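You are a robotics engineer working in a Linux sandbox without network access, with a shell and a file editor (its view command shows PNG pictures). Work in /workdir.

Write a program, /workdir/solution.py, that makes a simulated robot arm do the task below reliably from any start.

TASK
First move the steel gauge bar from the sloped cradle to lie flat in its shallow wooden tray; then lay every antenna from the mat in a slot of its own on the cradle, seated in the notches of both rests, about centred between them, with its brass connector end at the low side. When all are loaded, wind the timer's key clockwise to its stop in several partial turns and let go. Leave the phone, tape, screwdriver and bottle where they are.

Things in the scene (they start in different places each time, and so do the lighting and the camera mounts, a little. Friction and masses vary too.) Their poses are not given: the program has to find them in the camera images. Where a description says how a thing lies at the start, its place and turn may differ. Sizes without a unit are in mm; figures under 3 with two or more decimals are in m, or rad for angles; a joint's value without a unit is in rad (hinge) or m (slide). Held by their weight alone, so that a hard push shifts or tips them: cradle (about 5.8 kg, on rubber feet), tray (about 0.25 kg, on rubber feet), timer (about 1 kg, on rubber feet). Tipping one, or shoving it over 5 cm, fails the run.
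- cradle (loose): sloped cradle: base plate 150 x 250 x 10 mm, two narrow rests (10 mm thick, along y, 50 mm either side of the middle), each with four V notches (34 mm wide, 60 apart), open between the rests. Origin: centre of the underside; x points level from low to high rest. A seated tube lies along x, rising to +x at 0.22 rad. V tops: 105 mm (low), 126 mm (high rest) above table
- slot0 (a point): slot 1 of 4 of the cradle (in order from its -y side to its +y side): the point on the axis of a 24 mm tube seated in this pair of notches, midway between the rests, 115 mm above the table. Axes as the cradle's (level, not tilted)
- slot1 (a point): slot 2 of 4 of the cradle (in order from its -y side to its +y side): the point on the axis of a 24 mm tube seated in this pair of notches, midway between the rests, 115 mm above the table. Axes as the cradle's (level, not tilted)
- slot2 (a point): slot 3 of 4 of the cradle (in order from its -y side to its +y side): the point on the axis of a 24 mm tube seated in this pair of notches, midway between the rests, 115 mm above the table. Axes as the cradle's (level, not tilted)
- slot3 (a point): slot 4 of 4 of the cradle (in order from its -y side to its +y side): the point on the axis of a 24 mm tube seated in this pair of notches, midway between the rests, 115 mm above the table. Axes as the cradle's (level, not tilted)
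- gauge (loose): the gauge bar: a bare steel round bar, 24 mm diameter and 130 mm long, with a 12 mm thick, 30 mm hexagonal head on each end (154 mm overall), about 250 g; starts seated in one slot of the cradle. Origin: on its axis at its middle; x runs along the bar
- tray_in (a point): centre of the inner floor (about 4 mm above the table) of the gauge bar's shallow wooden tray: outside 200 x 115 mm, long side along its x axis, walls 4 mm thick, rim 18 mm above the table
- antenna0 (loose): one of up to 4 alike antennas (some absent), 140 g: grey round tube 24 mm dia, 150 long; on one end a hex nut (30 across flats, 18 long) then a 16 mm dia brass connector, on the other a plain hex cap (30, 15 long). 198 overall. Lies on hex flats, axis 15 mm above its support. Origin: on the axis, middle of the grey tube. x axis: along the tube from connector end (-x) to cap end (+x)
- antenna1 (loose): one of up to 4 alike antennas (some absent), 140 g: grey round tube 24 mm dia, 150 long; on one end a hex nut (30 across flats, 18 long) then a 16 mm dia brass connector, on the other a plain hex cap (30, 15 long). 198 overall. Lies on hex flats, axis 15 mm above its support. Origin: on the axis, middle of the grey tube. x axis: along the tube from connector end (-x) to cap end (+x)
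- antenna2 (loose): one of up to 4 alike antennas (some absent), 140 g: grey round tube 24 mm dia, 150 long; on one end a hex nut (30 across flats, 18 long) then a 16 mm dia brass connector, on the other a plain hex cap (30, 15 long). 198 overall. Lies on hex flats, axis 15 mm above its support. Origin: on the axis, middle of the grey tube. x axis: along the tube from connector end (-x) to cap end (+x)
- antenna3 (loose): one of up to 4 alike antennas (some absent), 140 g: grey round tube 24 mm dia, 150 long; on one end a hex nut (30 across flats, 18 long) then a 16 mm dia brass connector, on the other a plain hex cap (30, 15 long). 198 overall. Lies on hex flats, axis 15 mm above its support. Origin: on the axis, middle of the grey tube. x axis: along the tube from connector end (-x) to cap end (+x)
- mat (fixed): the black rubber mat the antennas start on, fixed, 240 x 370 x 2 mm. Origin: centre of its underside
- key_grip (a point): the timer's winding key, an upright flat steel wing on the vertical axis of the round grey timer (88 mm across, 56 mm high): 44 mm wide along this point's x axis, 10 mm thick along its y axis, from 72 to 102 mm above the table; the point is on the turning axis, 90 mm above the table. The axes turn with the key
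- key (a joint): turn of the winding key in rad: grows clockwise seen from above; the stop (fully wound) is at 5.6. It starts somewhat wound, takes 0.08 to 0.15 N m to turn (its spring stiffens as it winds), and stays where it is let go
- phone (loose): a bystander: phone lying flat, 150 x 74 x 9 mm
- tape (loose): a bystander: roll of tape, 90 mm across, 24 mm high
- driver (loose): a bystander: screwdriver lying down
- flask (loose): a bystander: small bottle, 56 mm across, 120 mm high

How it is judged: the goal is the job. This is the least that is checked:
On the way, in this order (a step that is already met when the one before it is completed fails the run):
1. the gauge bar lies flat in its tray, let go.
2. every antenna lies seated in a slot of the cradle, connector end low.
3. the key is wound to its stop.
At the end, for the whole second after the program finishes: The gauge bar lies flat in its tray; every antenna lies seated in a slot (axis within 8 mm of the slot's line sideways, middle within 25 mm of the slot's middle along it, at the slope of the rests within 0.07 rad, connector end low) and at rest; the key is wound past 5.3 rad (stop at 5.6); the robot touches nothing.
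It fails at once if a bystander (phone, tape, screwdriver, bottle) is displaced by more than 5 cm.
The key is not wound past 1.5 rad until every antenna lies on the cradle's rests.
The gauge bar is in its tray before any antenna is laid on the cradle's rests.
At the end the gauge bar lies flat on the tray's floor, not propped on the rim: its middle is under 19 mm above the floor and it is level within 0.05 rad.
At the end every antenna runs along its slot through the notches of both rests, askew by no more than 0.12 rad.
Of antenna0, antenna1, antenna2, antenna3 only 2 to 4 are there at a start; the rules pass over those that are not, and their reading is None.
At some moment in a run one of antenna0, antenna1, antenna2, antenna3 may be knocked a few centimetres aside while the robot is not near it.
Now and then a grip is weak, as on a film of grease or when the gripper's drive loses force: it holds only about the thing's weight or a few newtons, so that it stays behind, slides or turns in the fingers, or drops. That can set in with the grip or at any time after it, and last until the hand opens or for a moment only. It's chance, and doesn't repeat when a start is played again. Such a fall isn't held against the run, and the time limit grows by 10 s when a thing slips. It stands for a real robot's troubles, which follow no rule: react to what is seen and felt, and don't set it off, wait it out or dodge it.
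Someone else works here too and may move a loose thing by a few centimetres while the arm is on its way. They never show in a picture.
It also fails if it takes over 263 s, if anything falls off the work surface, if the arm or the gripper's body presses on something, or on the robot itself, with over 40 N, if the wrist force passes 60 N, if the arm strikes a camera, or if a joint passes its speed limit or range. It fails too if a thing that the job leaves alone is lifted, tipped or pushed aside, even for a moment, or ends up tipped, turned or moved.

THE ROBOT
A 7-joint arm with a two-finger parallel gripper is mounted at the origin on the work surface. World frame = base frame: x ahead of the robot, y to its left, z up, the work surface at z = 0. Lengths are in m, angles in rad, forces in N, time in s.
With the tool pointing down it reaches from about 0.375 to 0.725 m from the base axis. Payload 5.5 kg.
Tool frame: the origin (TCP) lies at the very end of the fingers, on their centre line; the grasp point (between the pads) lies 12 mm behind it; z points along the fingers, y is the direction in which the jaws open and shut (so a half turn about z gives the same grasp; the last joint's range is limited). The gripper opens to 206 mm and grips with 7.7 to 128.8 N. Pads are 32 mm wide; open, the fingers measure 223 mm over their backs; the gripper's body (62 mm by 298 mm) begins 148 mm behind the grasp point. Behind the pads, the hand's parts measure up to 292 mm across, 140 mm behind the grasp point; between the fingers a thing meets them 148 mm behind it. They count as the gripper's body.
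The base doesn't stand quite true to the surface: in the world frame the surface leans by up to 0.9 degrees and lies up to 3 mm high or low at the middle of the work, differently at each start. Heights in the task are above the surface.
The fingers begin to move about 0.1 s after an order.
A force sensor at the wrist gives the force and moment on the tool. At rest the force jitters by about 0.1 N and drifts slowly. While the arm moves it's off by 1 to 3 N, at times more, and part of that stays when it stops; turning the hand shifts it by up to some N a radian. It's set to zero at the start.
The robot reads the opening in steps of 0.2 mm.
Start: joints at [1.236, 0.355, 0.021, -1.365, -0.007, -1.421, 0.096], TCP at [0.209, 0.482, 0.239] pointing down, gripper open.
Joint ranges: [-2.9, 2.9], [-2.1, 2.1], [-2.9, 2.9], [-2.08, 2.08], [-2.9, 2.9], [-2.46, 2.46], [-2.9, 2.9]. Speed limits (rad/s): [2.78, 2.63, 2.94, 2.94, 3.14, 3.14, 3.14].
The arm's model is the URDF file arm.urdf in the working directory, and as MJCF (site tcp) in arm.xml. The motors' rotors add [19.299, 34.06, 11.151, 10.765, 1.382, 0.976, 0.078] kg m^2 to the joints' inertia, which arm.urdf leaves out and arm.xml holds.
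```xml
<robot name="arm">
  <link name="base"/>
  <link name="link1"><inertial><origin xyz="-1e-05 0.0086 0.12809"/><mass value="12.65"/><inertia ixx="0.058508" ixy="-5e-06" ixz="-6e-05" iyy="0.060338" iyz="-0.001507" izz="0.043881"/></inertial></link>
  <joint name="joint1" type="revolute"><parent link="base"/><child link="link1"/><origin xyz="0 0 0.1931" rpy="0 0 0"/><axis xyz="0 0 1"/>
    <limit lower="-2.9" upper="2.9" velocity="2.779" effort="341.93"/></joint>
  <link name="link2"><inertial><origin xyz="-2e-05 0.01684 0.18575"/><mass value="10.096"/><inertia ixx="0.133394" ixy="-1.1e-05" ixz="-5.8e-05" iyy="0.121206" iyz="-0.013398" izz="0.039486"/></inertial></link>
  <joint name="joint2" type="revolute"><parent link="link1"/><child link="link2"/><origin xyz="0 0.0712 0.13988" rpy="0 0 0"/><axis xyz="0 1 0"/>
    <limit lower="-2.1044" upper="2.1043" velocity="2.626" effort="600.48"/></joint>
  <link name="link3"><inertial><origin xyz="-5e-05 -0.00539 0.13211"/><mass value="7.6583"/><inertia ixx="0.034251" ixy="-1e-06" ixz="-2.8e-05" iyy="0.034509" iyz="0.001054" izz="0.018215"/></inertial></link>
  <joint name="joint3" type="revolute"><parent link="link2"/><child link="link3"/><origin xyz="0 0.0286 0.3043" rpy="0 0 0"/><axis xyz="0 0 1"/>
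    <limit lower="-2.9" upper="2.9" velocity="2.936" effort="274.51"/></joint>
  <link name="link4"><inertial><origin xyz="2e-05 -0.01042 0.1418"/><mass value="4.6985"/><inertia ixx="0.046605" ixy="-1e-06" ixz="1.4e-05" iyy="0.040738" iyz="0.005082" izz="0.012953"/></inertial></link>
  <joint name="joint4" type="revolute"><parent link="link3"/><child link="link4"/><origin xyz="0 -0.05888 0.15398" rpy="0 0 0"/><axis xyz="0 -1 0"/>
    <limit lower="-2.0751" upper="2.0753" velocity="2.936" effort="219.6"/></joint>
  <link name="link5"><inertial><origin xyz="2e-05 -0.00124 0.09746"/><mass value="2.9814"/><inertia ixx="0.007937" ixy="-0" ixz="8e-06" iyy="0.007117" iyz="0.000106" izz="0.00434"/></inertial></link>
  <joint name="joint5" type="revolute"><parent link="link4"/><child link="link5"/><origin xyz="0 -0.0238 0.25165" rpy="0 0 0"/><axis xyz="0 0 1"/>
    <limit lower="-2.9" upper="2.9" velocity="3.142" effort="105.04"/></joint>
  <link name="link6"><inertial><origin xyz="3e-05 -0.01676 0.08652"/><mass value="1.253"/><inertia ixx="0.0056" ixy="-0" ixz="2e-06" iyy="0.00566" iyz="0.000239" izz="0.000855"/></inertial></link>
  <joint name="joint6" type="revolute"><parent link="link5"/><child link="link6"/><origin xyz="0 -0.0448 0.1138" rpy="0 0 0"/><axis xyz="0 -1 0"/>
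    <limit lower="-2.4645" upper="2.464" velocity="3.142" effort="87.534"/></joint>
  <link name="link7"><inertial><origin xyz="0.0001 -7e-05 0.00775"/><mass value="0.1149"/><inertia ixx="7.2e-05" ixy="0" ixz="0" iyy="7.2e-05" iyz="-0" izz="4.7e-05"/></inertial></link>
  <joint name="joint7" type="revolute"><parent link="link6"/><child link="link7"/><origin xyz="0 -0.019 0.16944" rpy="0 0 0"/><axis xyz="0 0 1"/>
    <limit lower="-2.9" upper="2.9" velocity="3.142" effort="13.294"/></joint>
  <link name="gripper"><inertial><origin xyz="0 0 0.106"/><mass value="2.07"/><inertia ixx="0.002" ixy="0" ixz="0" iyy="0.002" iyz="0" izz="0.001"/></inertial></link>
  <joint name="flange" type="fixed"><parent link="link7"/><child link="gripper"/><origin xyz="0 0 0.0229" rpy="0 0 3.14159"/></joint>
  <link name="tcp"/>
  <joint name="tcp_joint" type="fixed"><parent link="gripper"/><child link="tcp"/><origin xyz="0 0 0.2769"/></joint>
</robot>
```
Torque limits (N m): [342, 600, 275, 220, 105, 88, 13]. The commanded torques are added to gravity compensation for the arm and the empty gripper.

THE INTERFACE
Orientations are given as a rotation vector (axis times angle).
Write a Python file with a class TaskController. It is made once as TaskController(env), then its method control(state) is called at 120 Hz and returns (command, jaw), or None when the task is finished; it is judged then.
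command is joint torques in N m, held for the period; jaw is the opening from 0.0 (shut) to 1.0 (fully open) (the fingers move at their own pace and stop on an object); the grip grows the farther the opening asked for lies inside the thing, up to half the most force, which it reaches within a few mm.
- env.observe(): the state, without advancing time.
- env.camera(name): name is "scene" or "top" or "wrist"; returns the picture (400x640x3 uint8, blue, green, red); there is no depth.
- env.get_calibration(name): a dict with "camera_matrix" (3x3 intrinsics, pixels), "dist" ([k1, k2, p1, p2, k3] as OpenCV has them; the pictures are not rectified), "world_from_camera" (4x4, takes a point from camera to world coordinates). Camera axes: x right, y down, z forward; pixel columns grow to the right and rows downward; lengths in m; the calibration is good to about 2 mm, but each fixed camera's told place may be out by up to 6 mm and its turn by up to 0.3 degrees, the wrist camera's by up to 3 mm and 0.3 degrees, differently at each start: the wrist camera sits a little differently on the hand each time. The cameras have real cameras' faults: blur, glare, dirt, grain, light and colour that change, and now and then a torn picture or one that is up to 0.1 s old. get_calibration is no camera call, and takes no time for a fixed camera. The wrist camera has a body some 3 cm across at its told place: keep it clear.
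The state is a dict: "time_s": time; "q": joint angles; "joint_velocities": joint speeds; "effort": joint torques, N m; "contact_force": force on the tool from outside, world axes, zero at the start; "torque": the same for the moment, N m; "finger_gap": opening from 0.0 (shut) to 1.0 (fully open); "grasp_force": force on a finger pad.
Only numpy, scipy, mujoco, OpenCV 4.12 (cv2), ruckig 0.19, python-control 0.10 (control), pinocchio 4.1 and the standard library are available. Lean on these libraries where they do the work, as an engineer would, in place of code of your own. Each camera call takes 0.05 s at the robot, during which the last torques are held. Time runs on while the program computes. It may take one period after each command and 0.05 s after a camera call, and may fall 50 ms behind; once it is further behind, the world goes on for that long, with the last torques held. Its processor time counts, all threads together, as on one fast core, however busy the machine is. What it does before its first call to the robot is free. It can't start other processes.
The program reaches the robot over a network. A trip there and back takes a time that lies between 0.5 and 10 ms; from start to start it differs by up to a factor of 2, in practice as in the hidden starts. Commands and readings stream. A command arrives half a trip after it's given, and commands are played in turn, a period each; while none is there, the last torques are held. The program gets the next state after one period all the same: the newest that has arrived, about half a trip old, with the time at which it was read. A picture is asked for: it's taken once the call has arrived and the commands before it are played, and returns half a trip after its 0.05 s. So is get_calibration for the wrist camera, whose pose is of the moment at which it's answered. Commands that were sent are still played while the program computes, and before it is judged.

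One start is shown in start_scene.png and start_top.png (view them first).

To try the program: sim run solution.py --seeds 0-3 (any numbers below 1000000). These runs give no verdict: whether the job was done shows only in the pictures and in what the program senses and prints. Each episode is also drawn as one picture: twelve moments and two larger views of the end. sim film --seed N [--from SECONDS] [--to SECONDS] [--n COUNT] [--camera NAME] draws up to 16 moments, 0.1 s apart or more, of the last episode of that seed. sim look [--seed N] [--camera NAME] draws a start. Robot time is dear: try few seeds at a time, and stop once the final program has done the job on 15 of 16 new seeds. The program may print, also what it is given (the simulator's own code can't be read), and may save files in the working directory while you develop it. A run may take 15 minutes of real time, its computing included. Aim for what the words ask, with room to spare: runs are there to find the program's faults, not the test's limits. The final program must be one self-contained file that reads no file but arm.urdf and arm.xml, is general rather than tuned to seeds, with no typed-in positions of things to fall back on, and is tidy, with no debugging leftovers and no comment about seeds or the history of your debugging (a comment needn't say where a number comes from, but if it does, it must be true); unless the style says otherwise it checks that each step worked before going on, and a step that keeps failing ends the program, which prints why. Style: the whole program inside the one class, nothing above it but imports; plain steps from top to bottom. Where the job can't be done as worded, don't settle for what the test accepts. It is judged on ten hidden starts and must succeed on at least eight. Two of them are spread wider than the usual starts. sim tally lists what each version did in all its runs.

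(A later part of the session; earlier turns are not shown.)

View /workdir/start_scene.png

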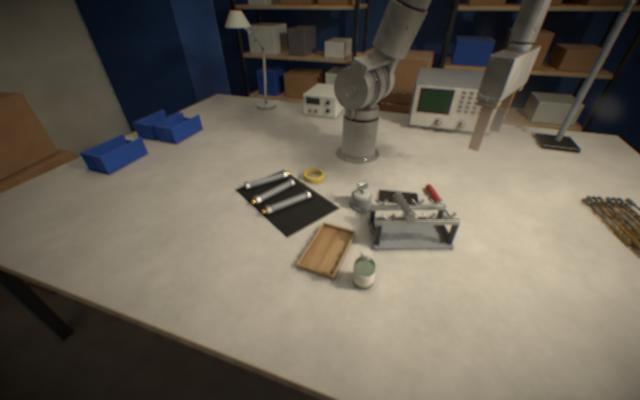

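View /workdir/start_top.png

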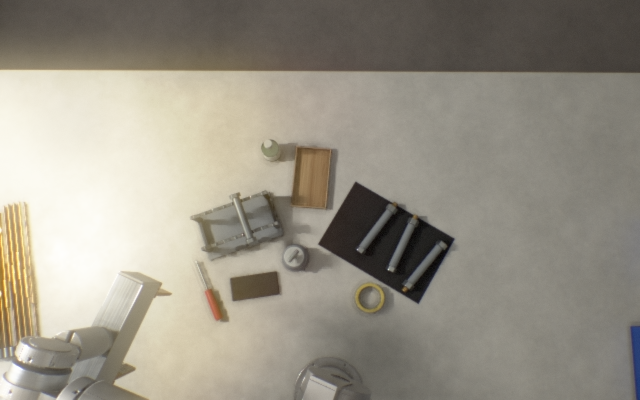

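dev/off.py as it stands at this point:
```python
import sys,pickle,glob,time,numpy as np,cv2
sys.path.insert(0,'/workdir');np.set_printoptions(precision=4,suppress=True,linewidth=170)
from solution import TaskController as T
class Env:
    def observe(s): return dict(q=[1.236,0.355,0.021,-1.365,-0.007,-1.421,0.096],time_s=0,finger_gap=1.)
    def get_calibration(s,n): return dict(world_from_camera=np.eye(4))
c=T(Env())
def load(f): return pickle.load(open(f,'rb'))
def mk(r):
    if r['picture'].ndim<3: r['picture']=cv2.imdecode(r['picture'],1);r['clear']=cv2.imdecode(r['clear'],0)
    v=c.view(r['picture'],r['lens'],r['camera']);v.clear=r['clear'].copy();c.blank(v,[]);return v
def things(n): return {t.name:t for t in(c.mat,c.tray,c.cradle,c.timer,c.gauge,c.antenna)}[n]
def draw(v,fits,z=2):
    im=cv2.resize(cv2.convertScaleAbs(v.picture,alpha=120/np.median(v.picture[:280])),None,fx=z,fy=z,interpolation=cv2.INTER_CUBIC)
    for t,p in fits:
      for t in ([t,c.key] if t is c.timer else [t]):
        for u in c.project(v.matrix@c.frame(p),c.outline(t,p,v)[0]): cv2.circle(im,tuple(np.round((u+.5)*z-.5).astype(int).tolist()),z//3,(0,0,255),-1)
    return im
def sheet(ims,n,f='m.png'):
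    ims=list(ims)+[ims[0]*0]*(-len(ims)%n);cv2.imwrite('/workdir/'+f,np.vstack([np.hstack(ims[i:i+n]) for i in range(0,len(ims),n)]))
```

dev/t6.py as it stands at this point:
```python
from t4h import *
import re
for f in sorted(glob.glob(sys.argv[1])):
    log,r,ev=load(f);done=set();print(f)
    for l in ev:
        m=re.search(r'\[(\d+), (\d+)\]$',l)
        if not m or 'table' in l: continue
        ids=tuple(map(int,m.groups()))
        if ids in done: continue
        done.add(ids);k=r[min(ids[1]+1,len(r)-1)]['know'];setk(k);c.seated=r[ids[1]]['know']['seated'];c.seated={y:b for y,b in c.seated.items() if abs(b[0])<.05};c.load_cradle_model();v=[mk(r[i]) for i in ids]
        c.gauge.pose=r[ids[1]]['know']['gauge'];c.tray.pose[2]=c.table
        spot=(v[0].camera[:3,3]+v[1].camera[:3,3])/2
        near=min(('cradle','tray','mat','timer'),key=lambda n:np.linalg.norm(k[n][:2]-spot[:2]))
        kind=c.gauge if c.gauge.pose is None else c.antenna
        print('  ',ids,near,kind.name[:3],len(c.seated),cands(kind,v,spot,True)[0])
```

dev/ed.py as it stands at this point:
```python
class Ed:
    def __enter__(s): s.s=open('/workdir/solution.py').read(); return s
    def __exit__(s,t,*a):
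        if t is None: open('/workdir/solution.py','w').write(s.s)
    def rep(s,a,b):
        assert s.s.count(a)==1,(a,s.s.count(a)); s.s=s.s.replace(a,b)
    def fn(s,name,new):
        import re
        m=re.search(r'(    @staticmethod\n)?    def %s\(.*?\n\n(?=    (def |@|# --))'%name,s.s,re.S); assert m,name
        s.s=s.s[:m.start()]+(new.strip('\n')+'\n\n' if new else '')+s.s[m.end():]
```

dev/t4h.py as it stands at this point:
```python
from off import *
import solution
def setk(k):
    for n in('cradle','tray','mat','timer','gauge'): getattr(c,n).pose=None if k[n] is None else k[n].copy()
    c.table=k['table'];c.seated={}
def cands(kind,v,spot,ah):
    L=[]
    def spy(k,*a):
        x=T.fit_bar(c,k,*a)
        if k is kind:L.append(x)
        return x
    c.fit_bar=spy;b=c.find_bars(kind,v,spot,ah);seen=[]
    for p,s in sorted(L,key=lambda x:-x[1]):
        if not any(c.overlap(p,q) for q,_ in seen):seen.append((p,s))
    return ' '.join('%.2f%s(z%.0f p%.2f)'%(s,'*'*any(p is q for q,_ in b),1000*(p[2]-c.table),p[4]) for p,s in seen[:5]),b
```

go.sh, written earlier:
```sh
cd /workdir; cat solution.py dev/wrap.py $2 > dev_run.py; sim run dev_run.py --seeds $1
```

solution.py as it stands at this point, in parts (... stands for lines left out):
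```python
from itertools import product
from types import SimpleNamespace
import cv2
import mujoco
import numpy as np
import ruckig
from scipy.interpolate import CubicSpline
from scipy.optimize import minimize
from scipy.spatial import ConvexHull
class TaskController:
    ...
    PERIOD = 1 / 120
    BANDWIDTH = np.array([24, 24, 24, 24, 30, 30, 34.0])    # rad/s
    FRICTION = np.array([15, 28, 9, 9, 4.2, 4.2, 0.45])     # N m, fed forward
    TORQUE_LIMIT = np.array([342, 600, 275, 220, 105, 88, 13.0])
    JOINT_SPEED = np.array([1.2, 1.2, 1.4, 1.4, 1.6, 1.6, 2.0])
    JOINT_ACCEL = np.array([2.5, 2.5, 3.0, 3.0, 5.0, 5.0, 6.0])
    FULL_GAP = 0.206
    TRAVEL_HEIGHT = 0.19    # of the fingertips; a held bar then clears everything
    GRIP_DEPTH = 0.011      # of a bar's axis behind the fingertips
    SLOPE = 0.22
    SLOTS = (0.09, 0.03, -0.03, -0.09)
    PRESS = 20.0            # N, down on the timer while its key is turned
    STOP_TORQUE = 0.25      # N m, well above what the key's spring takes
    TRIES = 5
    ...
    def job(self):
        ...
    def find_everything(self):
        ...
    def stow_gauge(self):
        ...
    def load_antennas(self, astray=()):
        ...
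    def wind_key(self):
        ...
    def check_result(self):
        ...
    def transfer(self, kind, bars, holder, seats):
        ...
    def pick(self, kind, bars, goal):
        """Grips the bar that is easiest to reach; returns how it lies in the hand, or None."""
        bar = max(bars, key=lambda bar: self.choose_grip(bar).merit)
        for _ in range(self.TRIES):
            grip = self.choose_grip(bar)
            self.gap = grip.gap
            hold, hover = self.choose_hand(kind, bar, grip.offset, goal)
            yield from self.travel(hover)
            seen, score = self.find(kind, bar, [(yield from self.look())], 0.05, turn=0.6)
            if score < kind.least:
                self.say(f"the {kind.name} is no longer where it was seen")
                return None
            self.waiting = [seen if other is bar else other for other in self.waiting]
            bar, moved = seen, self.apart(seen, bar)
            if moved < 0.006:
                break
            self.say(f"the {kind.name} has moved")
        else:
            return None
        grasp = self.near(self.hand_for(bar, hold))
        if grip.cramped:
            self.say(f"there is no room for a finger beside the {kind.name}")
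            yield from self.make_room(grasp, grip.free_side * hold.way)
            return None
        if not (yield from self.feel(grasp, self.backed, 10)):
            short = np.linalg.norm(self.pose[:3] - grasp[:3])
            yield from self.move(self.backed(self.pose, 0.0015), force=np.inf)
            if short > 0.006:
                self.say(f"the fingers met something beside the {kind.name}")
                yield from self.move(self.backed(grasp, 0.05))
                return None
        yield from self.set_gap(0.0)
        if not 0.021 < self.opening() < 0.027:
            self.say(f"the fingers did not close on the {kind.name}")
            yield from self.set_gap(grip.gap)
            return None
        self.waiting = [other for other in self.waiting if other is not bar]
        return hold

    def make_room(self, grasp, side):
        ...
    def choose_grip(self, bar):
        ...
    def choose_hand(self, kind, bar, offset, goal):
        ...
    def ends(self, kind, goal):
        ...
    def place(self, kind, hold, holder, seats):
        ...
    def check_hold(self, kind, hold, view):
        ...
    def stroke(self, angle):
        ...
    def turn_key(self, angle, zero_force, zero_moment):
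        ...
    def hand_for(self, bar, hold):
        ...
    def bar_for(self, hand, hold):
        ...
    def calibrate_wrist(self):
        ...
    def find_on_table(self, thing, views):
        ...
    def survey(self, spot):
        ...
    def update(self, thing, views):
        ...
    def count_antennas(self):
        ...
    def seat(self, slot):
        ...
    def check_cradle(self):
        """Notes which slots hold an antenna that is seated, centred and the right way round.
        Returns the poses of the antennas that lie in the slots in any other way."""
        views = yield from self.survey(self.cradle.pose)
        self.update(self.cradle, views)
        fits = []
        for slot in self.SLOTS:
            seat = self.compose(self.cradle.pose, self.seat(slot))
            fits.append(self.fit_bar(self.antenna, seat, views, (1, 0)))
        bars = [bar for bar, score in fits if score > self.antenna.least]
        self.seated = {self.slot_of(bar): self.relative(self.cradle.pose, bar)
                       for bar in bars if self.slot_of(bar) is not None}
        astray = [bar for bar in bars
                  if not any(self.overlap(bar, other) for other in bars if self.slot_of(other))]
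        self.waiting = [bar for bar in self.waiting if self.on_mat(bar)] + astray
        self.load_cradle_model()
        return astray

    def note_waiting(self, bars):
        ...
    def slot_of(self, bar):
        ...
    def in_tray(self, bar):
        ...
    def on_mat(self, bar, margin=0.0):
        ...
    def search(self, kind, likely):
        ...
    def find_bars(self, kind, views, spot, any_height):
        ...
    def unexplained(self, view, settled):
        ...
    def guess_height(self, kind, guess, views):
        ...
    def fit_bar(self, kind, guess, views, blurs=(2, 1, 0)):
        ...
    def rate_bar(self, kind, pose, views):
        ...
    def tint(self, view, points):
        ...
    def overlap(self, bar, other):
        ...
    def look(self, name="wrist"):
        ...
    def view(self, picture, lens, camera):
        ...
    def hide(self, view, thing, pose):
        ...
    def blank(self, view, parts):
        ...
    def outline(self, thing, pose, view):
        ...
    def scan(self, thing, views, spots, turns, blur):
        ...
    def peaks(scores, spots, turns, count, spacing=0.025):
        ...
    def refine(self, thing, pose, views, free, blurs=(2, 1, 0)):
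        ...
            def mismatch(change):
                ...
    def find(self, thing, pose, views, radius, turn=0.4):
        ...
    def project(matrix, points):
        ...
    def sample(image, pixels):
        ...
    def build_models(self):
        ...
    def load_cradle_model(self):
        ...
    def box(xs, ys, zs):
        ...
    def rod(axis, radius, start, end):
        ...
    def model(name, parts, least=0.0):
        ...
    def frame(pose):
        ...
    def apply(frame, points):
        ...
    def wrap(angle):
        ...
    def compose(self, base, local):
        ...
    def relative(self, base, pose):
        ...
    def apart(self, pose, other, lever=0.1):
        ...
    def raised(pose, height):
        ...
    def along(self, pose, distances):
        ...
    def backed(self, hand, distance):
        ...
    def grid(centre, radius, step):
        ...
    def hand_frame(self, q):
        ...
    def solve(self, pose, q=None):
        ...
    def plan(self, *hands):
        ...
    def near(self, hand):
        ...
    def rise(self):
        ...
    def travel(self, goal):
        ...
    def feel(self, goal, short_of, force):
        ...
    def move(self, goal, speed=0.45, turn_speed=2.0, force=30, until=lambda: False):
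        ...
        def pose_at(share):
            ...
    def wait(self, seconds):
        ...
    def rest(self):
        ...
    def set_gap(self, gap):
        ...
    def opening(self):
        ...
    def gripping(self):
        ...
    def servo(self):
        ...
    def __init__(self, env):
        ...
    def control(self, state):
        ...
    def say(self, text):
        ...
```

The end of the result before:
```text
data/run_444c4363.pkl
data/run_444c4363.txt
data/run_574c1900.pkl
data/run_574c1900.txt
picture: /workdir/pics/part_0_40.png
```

```bash
cd /workdir; cat > dev/stop.py <<'E'
_W=TaskController
class TaskController(_W):
    def make_room(s,*a):
        raise RuntimeError('dev stop')
        yield
    def say(s,t):
        super().say(t)
        if 'met something' in t:
            s.met=getattr(s,'met',0)+1
            if s.met==2: raise RuntimeError('dev stop')
E
sh dev/go.sh 40 dev/stop.py; sed -n '/lies in its tray/,$p' data/run_255a5210.txt | cut -c1-220
```

```text
seed 40: ran (48.25 s, 7.74 s of it while the program computed)
  peaks (forces smoothed over 0.04 s; joint_speed as a share of its limit): {'wrist_N': 20.06, 'joint_speed': 0.64}; upsets: ['antenna2 knocked at 18.2 s']
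  printed:
    tag 255a5210
      29.6 s  the gauge bar lies in its tray
      33.6 s  0 of 2 antennas are seated
      38.1 s  the fingers met something beside the antenna
      42.1 s  0 of 2 antennas are seated
      46.0 s  the antenna has moved
      46.8 s  there is no room for a finger beside the antenna
      46.8 s  stopped: dev stop
seed 40 drawn, picture: /workdir/pics/film_65_40.png
1 run
  29.6 SAY the gauge bar lies in its tray
  33.6 find mat [ 0.5396 -0.3535 -0.0022  0.0295  0.    ] 0.677 [12, 13]
  33.6    bar antenna [ 0.5386 -0.3975  0.0198  6.1888  0.0022] 0.246
  33.6    bar antenna [ 0.5553 -0.3735  0.0198  6.1849 -0.0202] 0.466
  33.6    bar antenna [ 0.5202 -0.3961  0.0179  6.2035  0.0574] 0.173
  33.6    bar antenna [ 0.5369 -0.4226  0.0207  6.197  -0.005 ] 0.155
  33.6    bar antenna [ 0.5379 -0.3718  0.0201  3.0427 -0.0247] 0.242
  33.6    bar antenna [ 0.554  -0.3988  0.0198  6.1816 -0.0351] 0.182
  33.6    bar antenna [ 0.5368 -0.4226  0.0202  6.1981 -0.008 ] 0.153
  33.6    bar gauge bar [ 0.5622 -0.3699  0.0437  6.1625 -0.137 ] 0.164
  33.6 bars antenna [ 0.5553 -0.3735  0.0198  6.1849 -0.0202] 0.466 [12, 13]
  33.6 SAY 0 of 2 antennas are seated
  33.6 grip {'merit': np.float64(0.009049999999999999), 'offset': np.float64(0.0), 'gap': np.float64(0.05), 'cramped': np.False_, 'free_side': np.int64(-1)}
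  36.6 find antenna [ 0.5563 -0.3741  0.0198  6.1869 -0.0202] 0.471 [14]
  37.8 move stopped [ 0.5565 -0.3741  0.0328 -0.0963 -0.0202  0.    ] goal [ 0.5562 -0.3741  0.0168 -0.0963 -0.0202] F [-1.9907  3.3351 29.5679] M [-0.0086  0.721  -0.0782]
  38.1 SAY the fingers met something beside the antenna
  42.1    bar antenna [ 0.5388 -0.3976  0.0205  6.1935  0.0441] 0.257
  42.1    bar antenna [ 0.5559 -0.3736  0.0198  6.1827 -0.0251] 0.484
  42.1    bar antenna [ 0.5388 -0.3975  0.02    6.1889  0.0089] 0.258
  42.1    bar antenna [ 0.547  -0.3863  0.1011  3.0432  0.0455] 0.174
  42.1    bar antenna [ 0.5388 -0.3975  0.02    6.1901  0.0118] 0.259
  42.1    bar antenna [ 0.5387 -0.3975  0.0201  6.1898  0.0142] 0.259
  42.1    bar antenna [ 0.5382 -0.4016  0.0204  6.2614 -0.0006] 0.384
  42.1    bar antenna [ 0.5365 -0.4226  0.0217  6.1977 -0.0397] 0.143
  42.1    bar antenna [ 0.5252 -0.3978  0.0366  3.08    0.3824] 0.17
  42.1    bar antenna [ 0.5558 -0.3737  0.0194  6.1855 -0.0095] 0.484
  42.1    bar antenna [ 0.5411 -0.375   0.1005  6.0972  0.6112] 0.257
  42.1    bar gauge bar [ 0.5685 -0.375   0.0203  6.1841 -0.0169] 0.18
  42.1 bars antenna [ 0.5559 -0.3736  0.0198  6.1827 -0.0251] 0.484 [15, 16]
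  42.1 bars antenna [ 0.5382 -0.4016  0.0204  6.2614 -0.0006] 0.36 [15, 16]
  42.1 SAY 0 of 2 antennas are seated
  42.1 grip {'merit': np.float64(-0.01640020871282627), 'offset': np.float64(0.0), 'gap': np.float64(0.029), 'cramped': np.True_, 'free_side': np.int64(-1)}
  46.0 find antenna [ 0.5388 -0.399   0.0204  6.2221 -0.0006] 0.414 [17]
  46.0 SAY the antenna has moved
  46.0 grip {'merit': np.float64(-0.018111626821654604), 'offset': np.float64(0.0), 'gap': np.float64(0.029), 'cramped': np.True_, 'free_side': np.int64(-1)}
  46.8 find antenna [ 0.5391 -0.3994  0.0204  6.2269 -0.0006] 0.419 [18]
  46.8 SAY there is no room for a finger beside the antenna
  46.8 SAY stopped: dev stop
```

```bash
cd /workdir; cat > dev/t8.py <<'E'
from off import *
log,rec,ev=load('data/run_255a5210.pkl')
o=[]
for i in (15,16,18):
    r=rec[i];v=mk(r)
    u=c.project(v.matrix,np.array([[.547,-.387,.02]]))[0];z=5
    x0=int(np.clip(u[0]-64,0,500))*z;y0=int(np.clip(u[1]-(80 if i<18 else 140),0,240))*z
    o.append(draw(v,[(things(n),p) for n,p in r['fits'] if n=='antenna'],z)[y0:y0+800,x0:x0+640])
sheet(o,3)
E
python dev/t8.py
```

View /workdir/m.png

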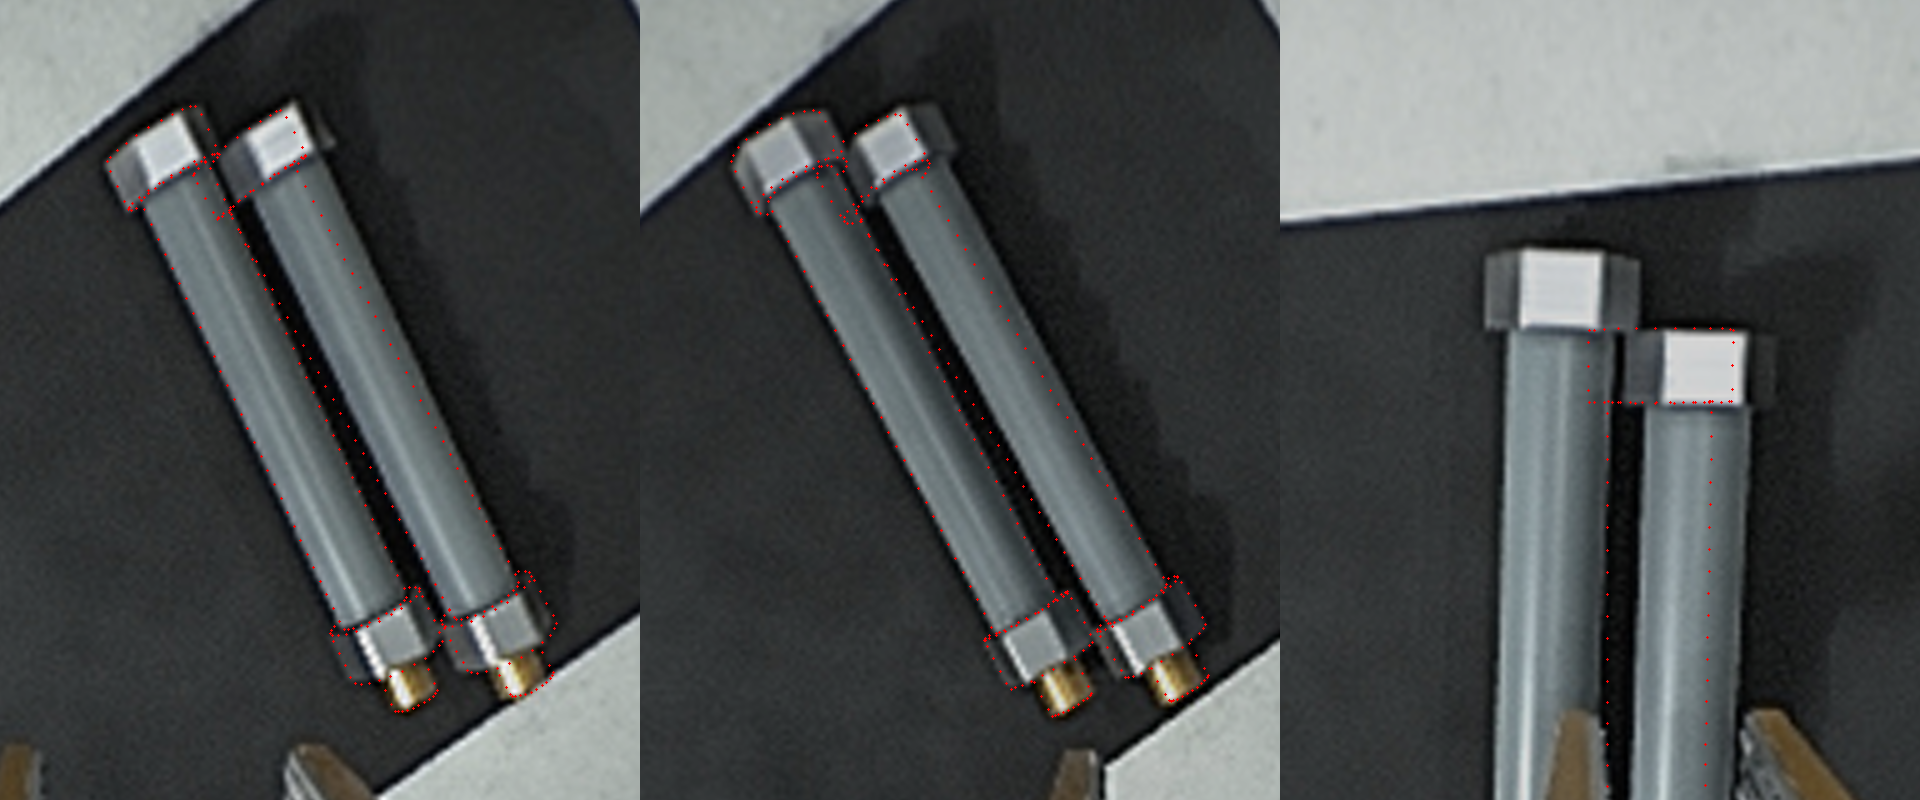

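```bash
cd /workdir; cp data/run_255a5210.pkl data/old/d_run_255a5210.pkl; cp data/run_444c4363.pkl data/old/d_run_444c4363.pkl; cp data/run_574c1900.pkl data/old/d_run_574c1900.pkl; (time python dev/t6.py 'data/old/d_run_*') 2>&1 | cut -c1-200 > /tmp/d0.txt; cd dev; python - <<'E'
from ed import Ed
with Ed() as e:
    e.fn('fit_bar','''
    def fit_bar(self, kind, guess, views):
        """Fits a bar's whole pose, an antenna's both ways round. Returns the pose and its score."""
        spots = self.apply(self.frame(guess), list(product(np.arange(-0.036, 0.037, 0.003),
                                                           np.arange(-0.012, 0.013, 0.002), [0])))
        fits = []
        for way in (1, -1) if kind is self.antenna else (1,):
            turns = [(guess[3] + np.pi * (way < 0) + yaw, way * guess[4])
                     for yaw in (0, -0.03, 0.03, -0.06, 0.06)]
            pose = self.peaks(self.scan(kind, views, spots, turns, 1), spots, turns, 1)[0]
            pose, _ = self.refine(kind, pose, views, [0, 1, 2, 3, 4], (1, 0))
            fits.append((pose, self.rate_bar(kind, pose, views)))
        return max(fits, key=lambda fit: fit[1])
''')
    e.rep("self.fit_bar(self.antenna, seat, views, (1, 0))","self.fit_bar(self.antenna, seat, views)")
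E
cd ..;  (time python dev/t6.py 'data/old/d_run_*') 2>&1 | cut -c1-200 > /tmp/d1.txt; paste -d'\n' /tmp/d0.txt /tmp/d1.txt
```

```text
data/old/d_run_255a5210.pkl
data/old/d_run_255a5210.pkl
   (4, 5) cradle gau 0 0.31*(z114 p0.20) 0.11(z69 p-0.25) 0.08(z34 p-0.12) 0.08(z101 p0.08) 0.06(z26 p0.08)
   (4, 5) cradle gau 0 0.31*(z114 p0.20) 0.12(z67 p-0.28) 0.07(z36 p-0.23) 0.06(z96 p-0.21) 0.06(z115 p0.19)
   (10, 11) tray gau 0 0.29*(z22 p0.02) 0.17(z48 p-0.05) 0.11(z17 p0.12) 0.09(z9 p0.09) 0.05(z64 p1.19)
   (10, 11) tray gau 0 0.29*(z22 p0.01) 0.18(z47 p-0.07) 0.11(z16 p0.12) 0.09(z12 p-0.00) 0.08(z9 p0.10)
   (12, 13) mat ant 0 0.47*(z23 p-0.02) 0.32(z25 p-0.07) 0.13(z25 p0.12) 0.10(z13 p0.03) 0.02(z164 p-0.58)
   (12, 13) mat ant 0 0.46*(z23 p-0.02) 0.45*(z24 p-0.00) 0.11(z14 p0.10) 0.03(z107 p-0.07) 0.02(z111 p0.05)
   (15, 16) mat ant 0 0.48*(z23 p-0.02) 0.45*(z23 p-0.02) 0.11(z10 p0.02) 0.02(z120 p-0.00) 0.02(z30 p0.20)
   (15, 16) mat ant 0 0.48*(z23 p-0.02) 0.45*(z23 p-0.02) 0.11(z11 p0.07) 0.02(z112 p0.04) 0.01(z106 p0.22)
data/old/d_run_444c4363.pkl
data/old/d_run_444c4363.pkl
   (4, 5) cradle gau 0 0.39*(z115 p0.23) 0.11(z109 p0.12) 0.11(z90 p0.04) 0.08(z112 p0.21) 0.07(z75 p0.20)
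   (4, 5) cradle gau 0 0.39*(z115 p0.23) 0.12(z108 p0.11) 0.11(z89 p0.02) 0.08(z112 p0.20) 0.08(z68 p0.08)
   (9, 10) tray gau 0 0.31*(z19 p-0.00) 0.24(z13 p-0.02) 0.09(z24 p-0.01) 0.09(z69 p1.02) 0.07(z82 p-0.01)
   (9, 10) tray gau 0 0.31*(z19 p0.01) 0.24(z14 p-0.00) 0.09(z24 p0.01) 0.09(z69 p1.01) 0.07(z82 p-0.01)
   (11, 12) mat ant 0 0.53*(z13 p-0.01) 0.51*(z15 p-0.01) 0.12(z22 p0.07) 0.11(z10 p0.04) 0.07(z12 p0.09)
   (11, 12) mat ant 0 0.53*(z14 p0.00) 0.51*(z15 p-0.01) 0.12(z23 p0.09) 0.11(z11 p0.07) 0.08(z15 p0.12)
   (16, 17) cradle ant 0 0.41*(z115 p0.22) 0.15(z73 p0.19) 0.11(z97 p0.22) 0.10(z39 p0.35) 0.07(z97 p-0.58)
   (16, 17) cradle ant 0 0.41*(z116 p0.22) 0.16(z72 p0.34) 0.11(z97 p0.22) 0.10(z39 p0.35) 0.07(z97 p0.57)
   (18, 19) mat ant 1 0.52*(z15 p-0.00) 0.11(z6 p-0.02) 0.11(z11 p0.00) 0.11(z75 p0.00) 0.10(z62 p0.64)
   (18, 19) mat ant 1 0.52*(z15 p-0.00) 0.11(z68 p-0.09) 0.10(z10 p0.04) 0.08(z18 p0.05) 0.07(z65 p-0.82)
   (22, 23) cradle ant 1 0.43*(z114 p0.23) 0.14(z39 p0.41) 0.11(z35 p0.30) 0.10(z69 p0.71) 0.06(z170 p-0.36)
   (22, 23) cradle ant 1 0.43*(z114 p0.23) 0.14(z39 p0.41) 0.11(z36 p-0.25) 0.10(z66 p0.73) 0.07(z115 p-0.14)
   (24, 25) mat ant 2 0.12(z12 p-0.00) 0.09(z15 p0.03) 0.08(z21 p0.09) 0.07(z11 p0.09) 0.06(z129 p0.33)
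   (24, 25) mat ant 2 0.16(z5 p-0.02) 0.12(z11 p-0.02) 0.08(z19 p0.09) 0.08(z6 p-0.00) 0.07(z63 p-0.79)
   (26, 27) timer ant 2 0.14(z10 p-0.02) 0.13(z15 p-0.04) 0.09(z56 p0.55) 0.06(z131 p0.37) 0.05(z2 p0.02)
   (26, 27) timer ant 2 0.09(z36 p-0.38) 0.08(z35 p-0.14) 0.07(z2 p-0.01) 0.06(z131 p0.37) 0.04(z109 p0.28)
   (32, 33) tray gau 2 0.30*(z19 p0.01) 0.07(z10 p0.10) 0.07(z34 p-0.42) 0.07(z78 p0.06) 0.06(z124 p0.02)
   (32, 33) tray gau 2 0.30*(z19 p0.02) 0.08(z37 p-0.25) 0.08(z14 p0.04) 0.07(z18 p0.01) 0.07(z79 p0.00)
   (34, 35) cradle ant 2 0.15(z76 p-0.36) 0.11(z105 p0.89) 0.10(z93 p-0.09) 0.09(z59 p0.68) 0.08(z100 p0.53)
   (34, 35) cradle ant 2 0.14(z43 p-0.16) 0.12(z89 p0.72) 0.10(z93 p-0.12) 0.09(z55 p-0.67) 0.08(z97 p0.58)
data/old/d_run_574c1900.pkl
data/old/d_run_574c1900.pkl
   (4, 5) cradle gau 0 0.41*(z114 p0.22) 0.07(z76 p0.57) 0.06(z115 p0.16) 0.05(z128 p0.26) 0.03(z5 p-0.03)
   (4, 5) cradle gau 0 0.41*(z114 p0.22) 0.07(z107 p0.18) 0.07(z117 p0.12) 0.04(z115 p0.29) 0.03(z5 p0.02)
   (9, 10) tray gau 0 0.32*(z23 p-0.04) 0.11(z27 p0.12) 0.08(z72 p1.20) 0.08(z86 p-0.06) 0.07(z98 p-0.24)
   (9, 10) tray gau 0 0.32*(z22 p-0.03) 0.11(z26 p0.08) 0.09(z104 p0.10) 0.08(z8 p-0.10) 0.07(z79 p1.21)
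   (11, 12) mat ant 0 0.54*(z21 p-0.01) 0.52*(z24 p0.01) 0.50*(z22 p-0.02) 0.01(z169 p-0.35) 0.01(z125 p-0.06)
   (11, 12) mat ant 0 0.54*(z20 p-0.02) 0.52*(z24 p0.01) 0.49*(z22 p-0.02) 0.02(z112 p-0.14) 0.02(z105 p-0.22)
   (16, 17) cradle ant 0 0.46*(z110 p0.21) 0.09(z127 p0.18) 0.09(z53 p0.61) 0.06(z22 p0.25) 0.04(z104 p-0.14)
   (16, 17) cradle ant 0 0.46*(z110 p0.21) 0.11(z125 p-0.20) 0.09(z55 p0.60) 0.07(z21 p-0.17) 0.05(z1 p0.12)
   (18, 19) mat ant 1 0.51*(z24 p0.01) 0.50*(z23 p-0.02) 0.09(z13 p-0.04) 0.02(z104 p-0.35) 0.01(z110 p-0.29)
   (18, 19) mat ant 1 0.51*(z24 p0.02) 0.50*(z22 p-0.02) 0.09(z14 p-0.05) 0.03(z114 p-0.26) 0.01(z102 p0.21)
   (23, 24) cradle ant 1 0.44*(z111 p0.22) 0.11(z106 p0.42) 0.06(z116 p-0.04) 0.05(z108 p0.25) -0.14(z3 p-0.00)
   (23, 24) cradle ant 1 0.44*(z111 p0.23) 0.11(z107 p0.54) 0.07(z108 p0.20) 0.06(z109 p0.24) -0.08(z9 p0.23)
   (25, 26) mat ant 2 0.50*(z23 p-0.01) 0.10(z11 p0.12) 0.03(z85 p0.60) 0.02(z138 p-0.25) -0.14(z-1 p-0.19)
   (25, 26) mat ant 2 0.50*(z22 p-0.01) 0.10(z12 p0.12) 0.03(z117 p-0.18) 0.01(z106 p-0.20) -0.05(z2 p-0.13)
   (30, 31) cradle ant 2 0.38*(z114 p0.22) 0.10(z35 p-0.47) 0.08(z117 p-0.40) 0.06(z110 p0.35) -0.07(z6 p-0.05)
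   (30, 31) cradle ant 2 0.38*(z114 p0.22) 0.11(z35 p0.49) 0.08(z118 p-0.40) 0.05(z106 p0.29) -0.06(z6 p-0.04)
   (32, 33) mat ant 3 0.10(z13 p0.11) 0.05(z99 p0.04) 0.03(z78 p1.09) 0.03(z112 p-0.57) -0.00(z13 p0.19)
   (32, 33) mat ant 3 0.10(z12 p0.11) 0.05(z99 p0.04) 0.05(z69 p-1.01) 0.04(z13 p0.13) 0.02(z114 p0.18)
   (34, 35) timer ant 3 0.11(z49 p0.64) 0.06(z66 p-0.69) 0.05(z79 p-0.94) 0.05(z23 p0.37) 0.05(z75 p0.80)
   (34, 35) timer ant 3 0.10(z45 p0.63) 0.06(z66 p-0.68) 0.06(z81 p0.97) 0.04(z117 p0.29) 0.04(z64 p-0.58)
   (40, 41) tray gau 3 0.30*(z23 p-0.02) 0.12(z23 p0.17) 0.11(z43 p-0.39) 0.11(z47 p-0.65) 0.10(z101 p0.43)
   (40, 41) tray gau 3 0.30*(z23 p-0.02) 0.11(z23 p0.18) 0.11(z47 p-0.65) 0.10(z42 p-0.39) 0.10(z103 p0.40)
   (42, 43) cradle ant 3 0.10(z54 p0.68) 0.07(z69 p1.04) 0.07(z55 p-0.69) 0.06(z42 p-0.29) 0.05(z23 p-0.24)
   (42, 43) cradle ant 3 0.09(z51 p-0.67) 0.08(z70 p0.55) 0.05(z46 p0.04) 0.05(z18 p0.17) -0.10(z4 p-0.05)


real	0m34.943s
real	0m35.552s
user	1m27.420s
user	1m26.148s
sys	0m0.443s
sys	0m0.450s
```

```bash
cd /workdir; cat > dev/t9.py <<'E'
from t4h import *
log,r,ev=load('data/old/d_run_255a5210.pkl')
setk(r[17]['know'])
b=c.find_bars(c.antenna,[mk(r[15]),mk(r[16])],c.mat.pose,False);print(b)
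for i in (14,17,18):
    v=mk(r[i])
    for p,_ in b:
        print(i,c.find(c.antenna,p,[v],.05,turn=.6),c.refine(c.antenna,p,[v],[0,1,3],(1,0)))
    print('  wrong',c.find(c.antenna,np.array([ 0.5382,-0.4016,0.0204,6.2614,-0.0006]),[v],.05,turn=.6))
E
python dev/t9.py
```

```text
[(array([ 0.5558, -0.3738,  0.0195,  6.1856, -0.0121]), np.float64(0.4823819484960893))]
14 (array([ 0.5562, -0.3741,  0.0195,  6.1879, -0.0121]), np.float64(0.47206903632299285)) (array([ 0.5561, -0.3741,  0.0195,  6.1887, -0.0121]), np.float64(0.4714616358062335))
  wrong (array([ 0.5562, -0.3741,  0.0204,  6.1892, -0.0006]), np.float64(0.4839014099477718))
17 (array([ 0.5561, -0.374 ,  0.0195,  6.1742, -0.0121]), np.float64(0.5069039928183914)) (array([ 0.5561, -0.374 ,  0.0195,  6.1731, -0.0121]), np.float64(0.5023992830684925))
  wrong (array([ 0.5388, -0.3991,  0.0204,  6.2229, -0.0006]), np.float64(0.4083518903528106))
18 (array([ 0.5562, -0.374 ,  0.0195,  6.1751, -0.0121]), np.float64(0.5593716491308893)) (array([ 0.5561, -0.374 ,  0.0195,  6.1752, -0.0121]), np.float64(0.5587299993490561))
  wrong (array([ 0.5392, -0.3994,  0.0204,  6.228 , -0.0006]), np.float64(0.42039624682197346))
```

```bash
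cd /workdir; cat > dev/t10.py <<'E'
from t4h import *
log,r,ev=load('data/old/d_run_255a5210.pkl')
setk(r[17]['know'])
def spy(k,g,v):
    x=T.fit_bar(c,k,g,v);print(k.name[:3],g,x);return x
c.fit_bar=spy
for ids in ((12,13),(15,16)):
  b=c.find_bars(c.antenna,[mk(r[i]) for i in ids],c.mat.pose,False);print(b)
p=np.array([.5385,-.4065,.02,6.17,0])
for i in (17,18): print(c.refine(c.antenna,p,[mk(r[i])],[0,1,3],(1,0)))
v=[mk(r[i]) for i in ids];print(T.fit_bar(c,c.antenna,p,v))
e=v[1].edges[0];im=np.hstack([cv2.resize((np.linalg.norm(x.edges[0],axis=2)*300).clip(0,255).astype('u1')[60:300,180:460],None,fx=3,fy=3) for x in (v[1],mk(r[18]))]);cv2.imwrite('m.png',im)
E
python dev/t10.py
```

View /workdir/m.png

```text
ant [ 0.5346 -0.3985  0.0136  3.06    0.    ] (array([ 0.5386, -0.3976,  0.0198,  6.189 , -0.0039]), np.float64(0.2524466114905117))
ant [ 0.5546 -0.3735  0.0136  3.06    0.    ] (array([ 0.5554, -0.3735,  0.0198,  6.1852, -0.015 ]), np.float64(0.47294355723790926))
ant [ 0.4846 -0.3985  0.0136  3.12    0.    ] (array([ 0.5209, -0.3958,  0.0195,  3.0551, -0.0373]), np.float64(0.18881711993602046))
ant [ 0.5146 -0.4235  0.0136  3.06    0.    ] (array([ 0.5366, -0.4226,  0.0201,  6.1954, -0.0165]), np.float64(0.14969437555720894))
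ant [ 0.5046 -0.3685  0.0136  3.06    0.    ] (array([ 0.5379, -0.3718,  0.0202,  3.0427, -0.0238]), np.float64(0.24354920406138145))
ant [ 0.5846 -0.4035  0.0136  3.      0.    ] (array([ 0.5537, -0.3988,  0.0203,  3.0415, -0.02  ]), np.float64(0.18307848325842446))
ant [ 0.5646 -0.4285  0.0136  3.      0.    ] (array([ 0.5369, -0.4226,  0.0206,  6.1982, -0.0027]), np.float64(0.15120996747236995))
ant [ 0.5746 -0.1535  0.0136  0.      0.    ] (array([ 0.5483, -0.1497,  0.0137,  3.0857,  0.022 ]), np.float64(0.11250922867738126))
gau [ 0.5554 -0.3735  0.0198  6.1852 -0.015 ] (array([ 0.5658, -0.3747,  0.0202,  6.1858,  0.0058]), np.float64(0.1768064845806516))
[(array([ 0.5554, -0.3735,  0.0198,  6.1852, -0.015 ]), np.float64(0.47294355723790926))]
ant [ 0.5346 -0.3985  0.0136  3.06    0.    ] (array([ 0.5388, -0.3975,  0.0198,  6.1902,  0.0091]), np.float64(0.25733317524150817))
ant [ 0.5546 -0.3685  0.0136  3.      0.    ] (array([ 0.5558, -0.3738,  0.0195,  6.1856, -0.0121]), np.float64(0.4823819487151668))
ant [ 0.4846 -0.3985  0.0136  3.12    0.    ] (array([ 0.521 , -0.3961,  0.019 ,  3.0564, -0.0247]), np.float64(0.1744611273402634))
ant [ 0.5146 -0.4235  0.0136  3.      0.    ] (array([ 0.5364, -0.4225,  0.0224,  6.2021, -0.02  ]), np.float64(0.13877480678601167))
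ant [ 0.5846 -0.4035  0.0136  3.      0.    ] (array([ 0.5542, -0.3988,  0.0196,  6.1821,  0.0032]), np.float64(0.19789247424947917))
ant [ 0.5046 -0.3635  0.0136  3.06    0.    ] (array([ 0.5382, -0.372 ,  0.021 ,  3.0383, -0.0303]), np.float64(0.23760785028081027))
ant [ 0.5646 -0.4285  0.0136  3.      0.    ] (array([ 0.5371, -0.4226,  0.0228,  6.2041,  0.0006]), np.float64(0.13862986146407827))
ant [ 0.5446 -0.1485  0.0136  3.06    0.    ] (array([ 0.5812, -0.149 ,  0.0073,  6.2154,  0.0418]), np.float64(0.11221729431995553))
gau [ 0.5558 -0.3738  0.0195  6.1856 -0.0121] (array([ 0.5686, -0.375 ,  0.0203,  6.1841, -0.01  ]), np.float64(0.18013868629748864))
[(array([ 0.5558, -0.3738,  0.0195,  6.1856, -0.0121]), np.float64(0.4823819487151668))]
(array([ 0.5383, -0.4062,  0.02  ,  6.2046,  0.    ]), np.float64(0.43431864354814825))
(array([ 0.5387, -0.4039,  0.02  ,  6.1575,  0.    ]), np.float64(0.3882477092058406))
(array([ 0.5387, -0.3975,  0.0201,  6.1884,  0.0113]), np.float64(0.2592238389133995))
```

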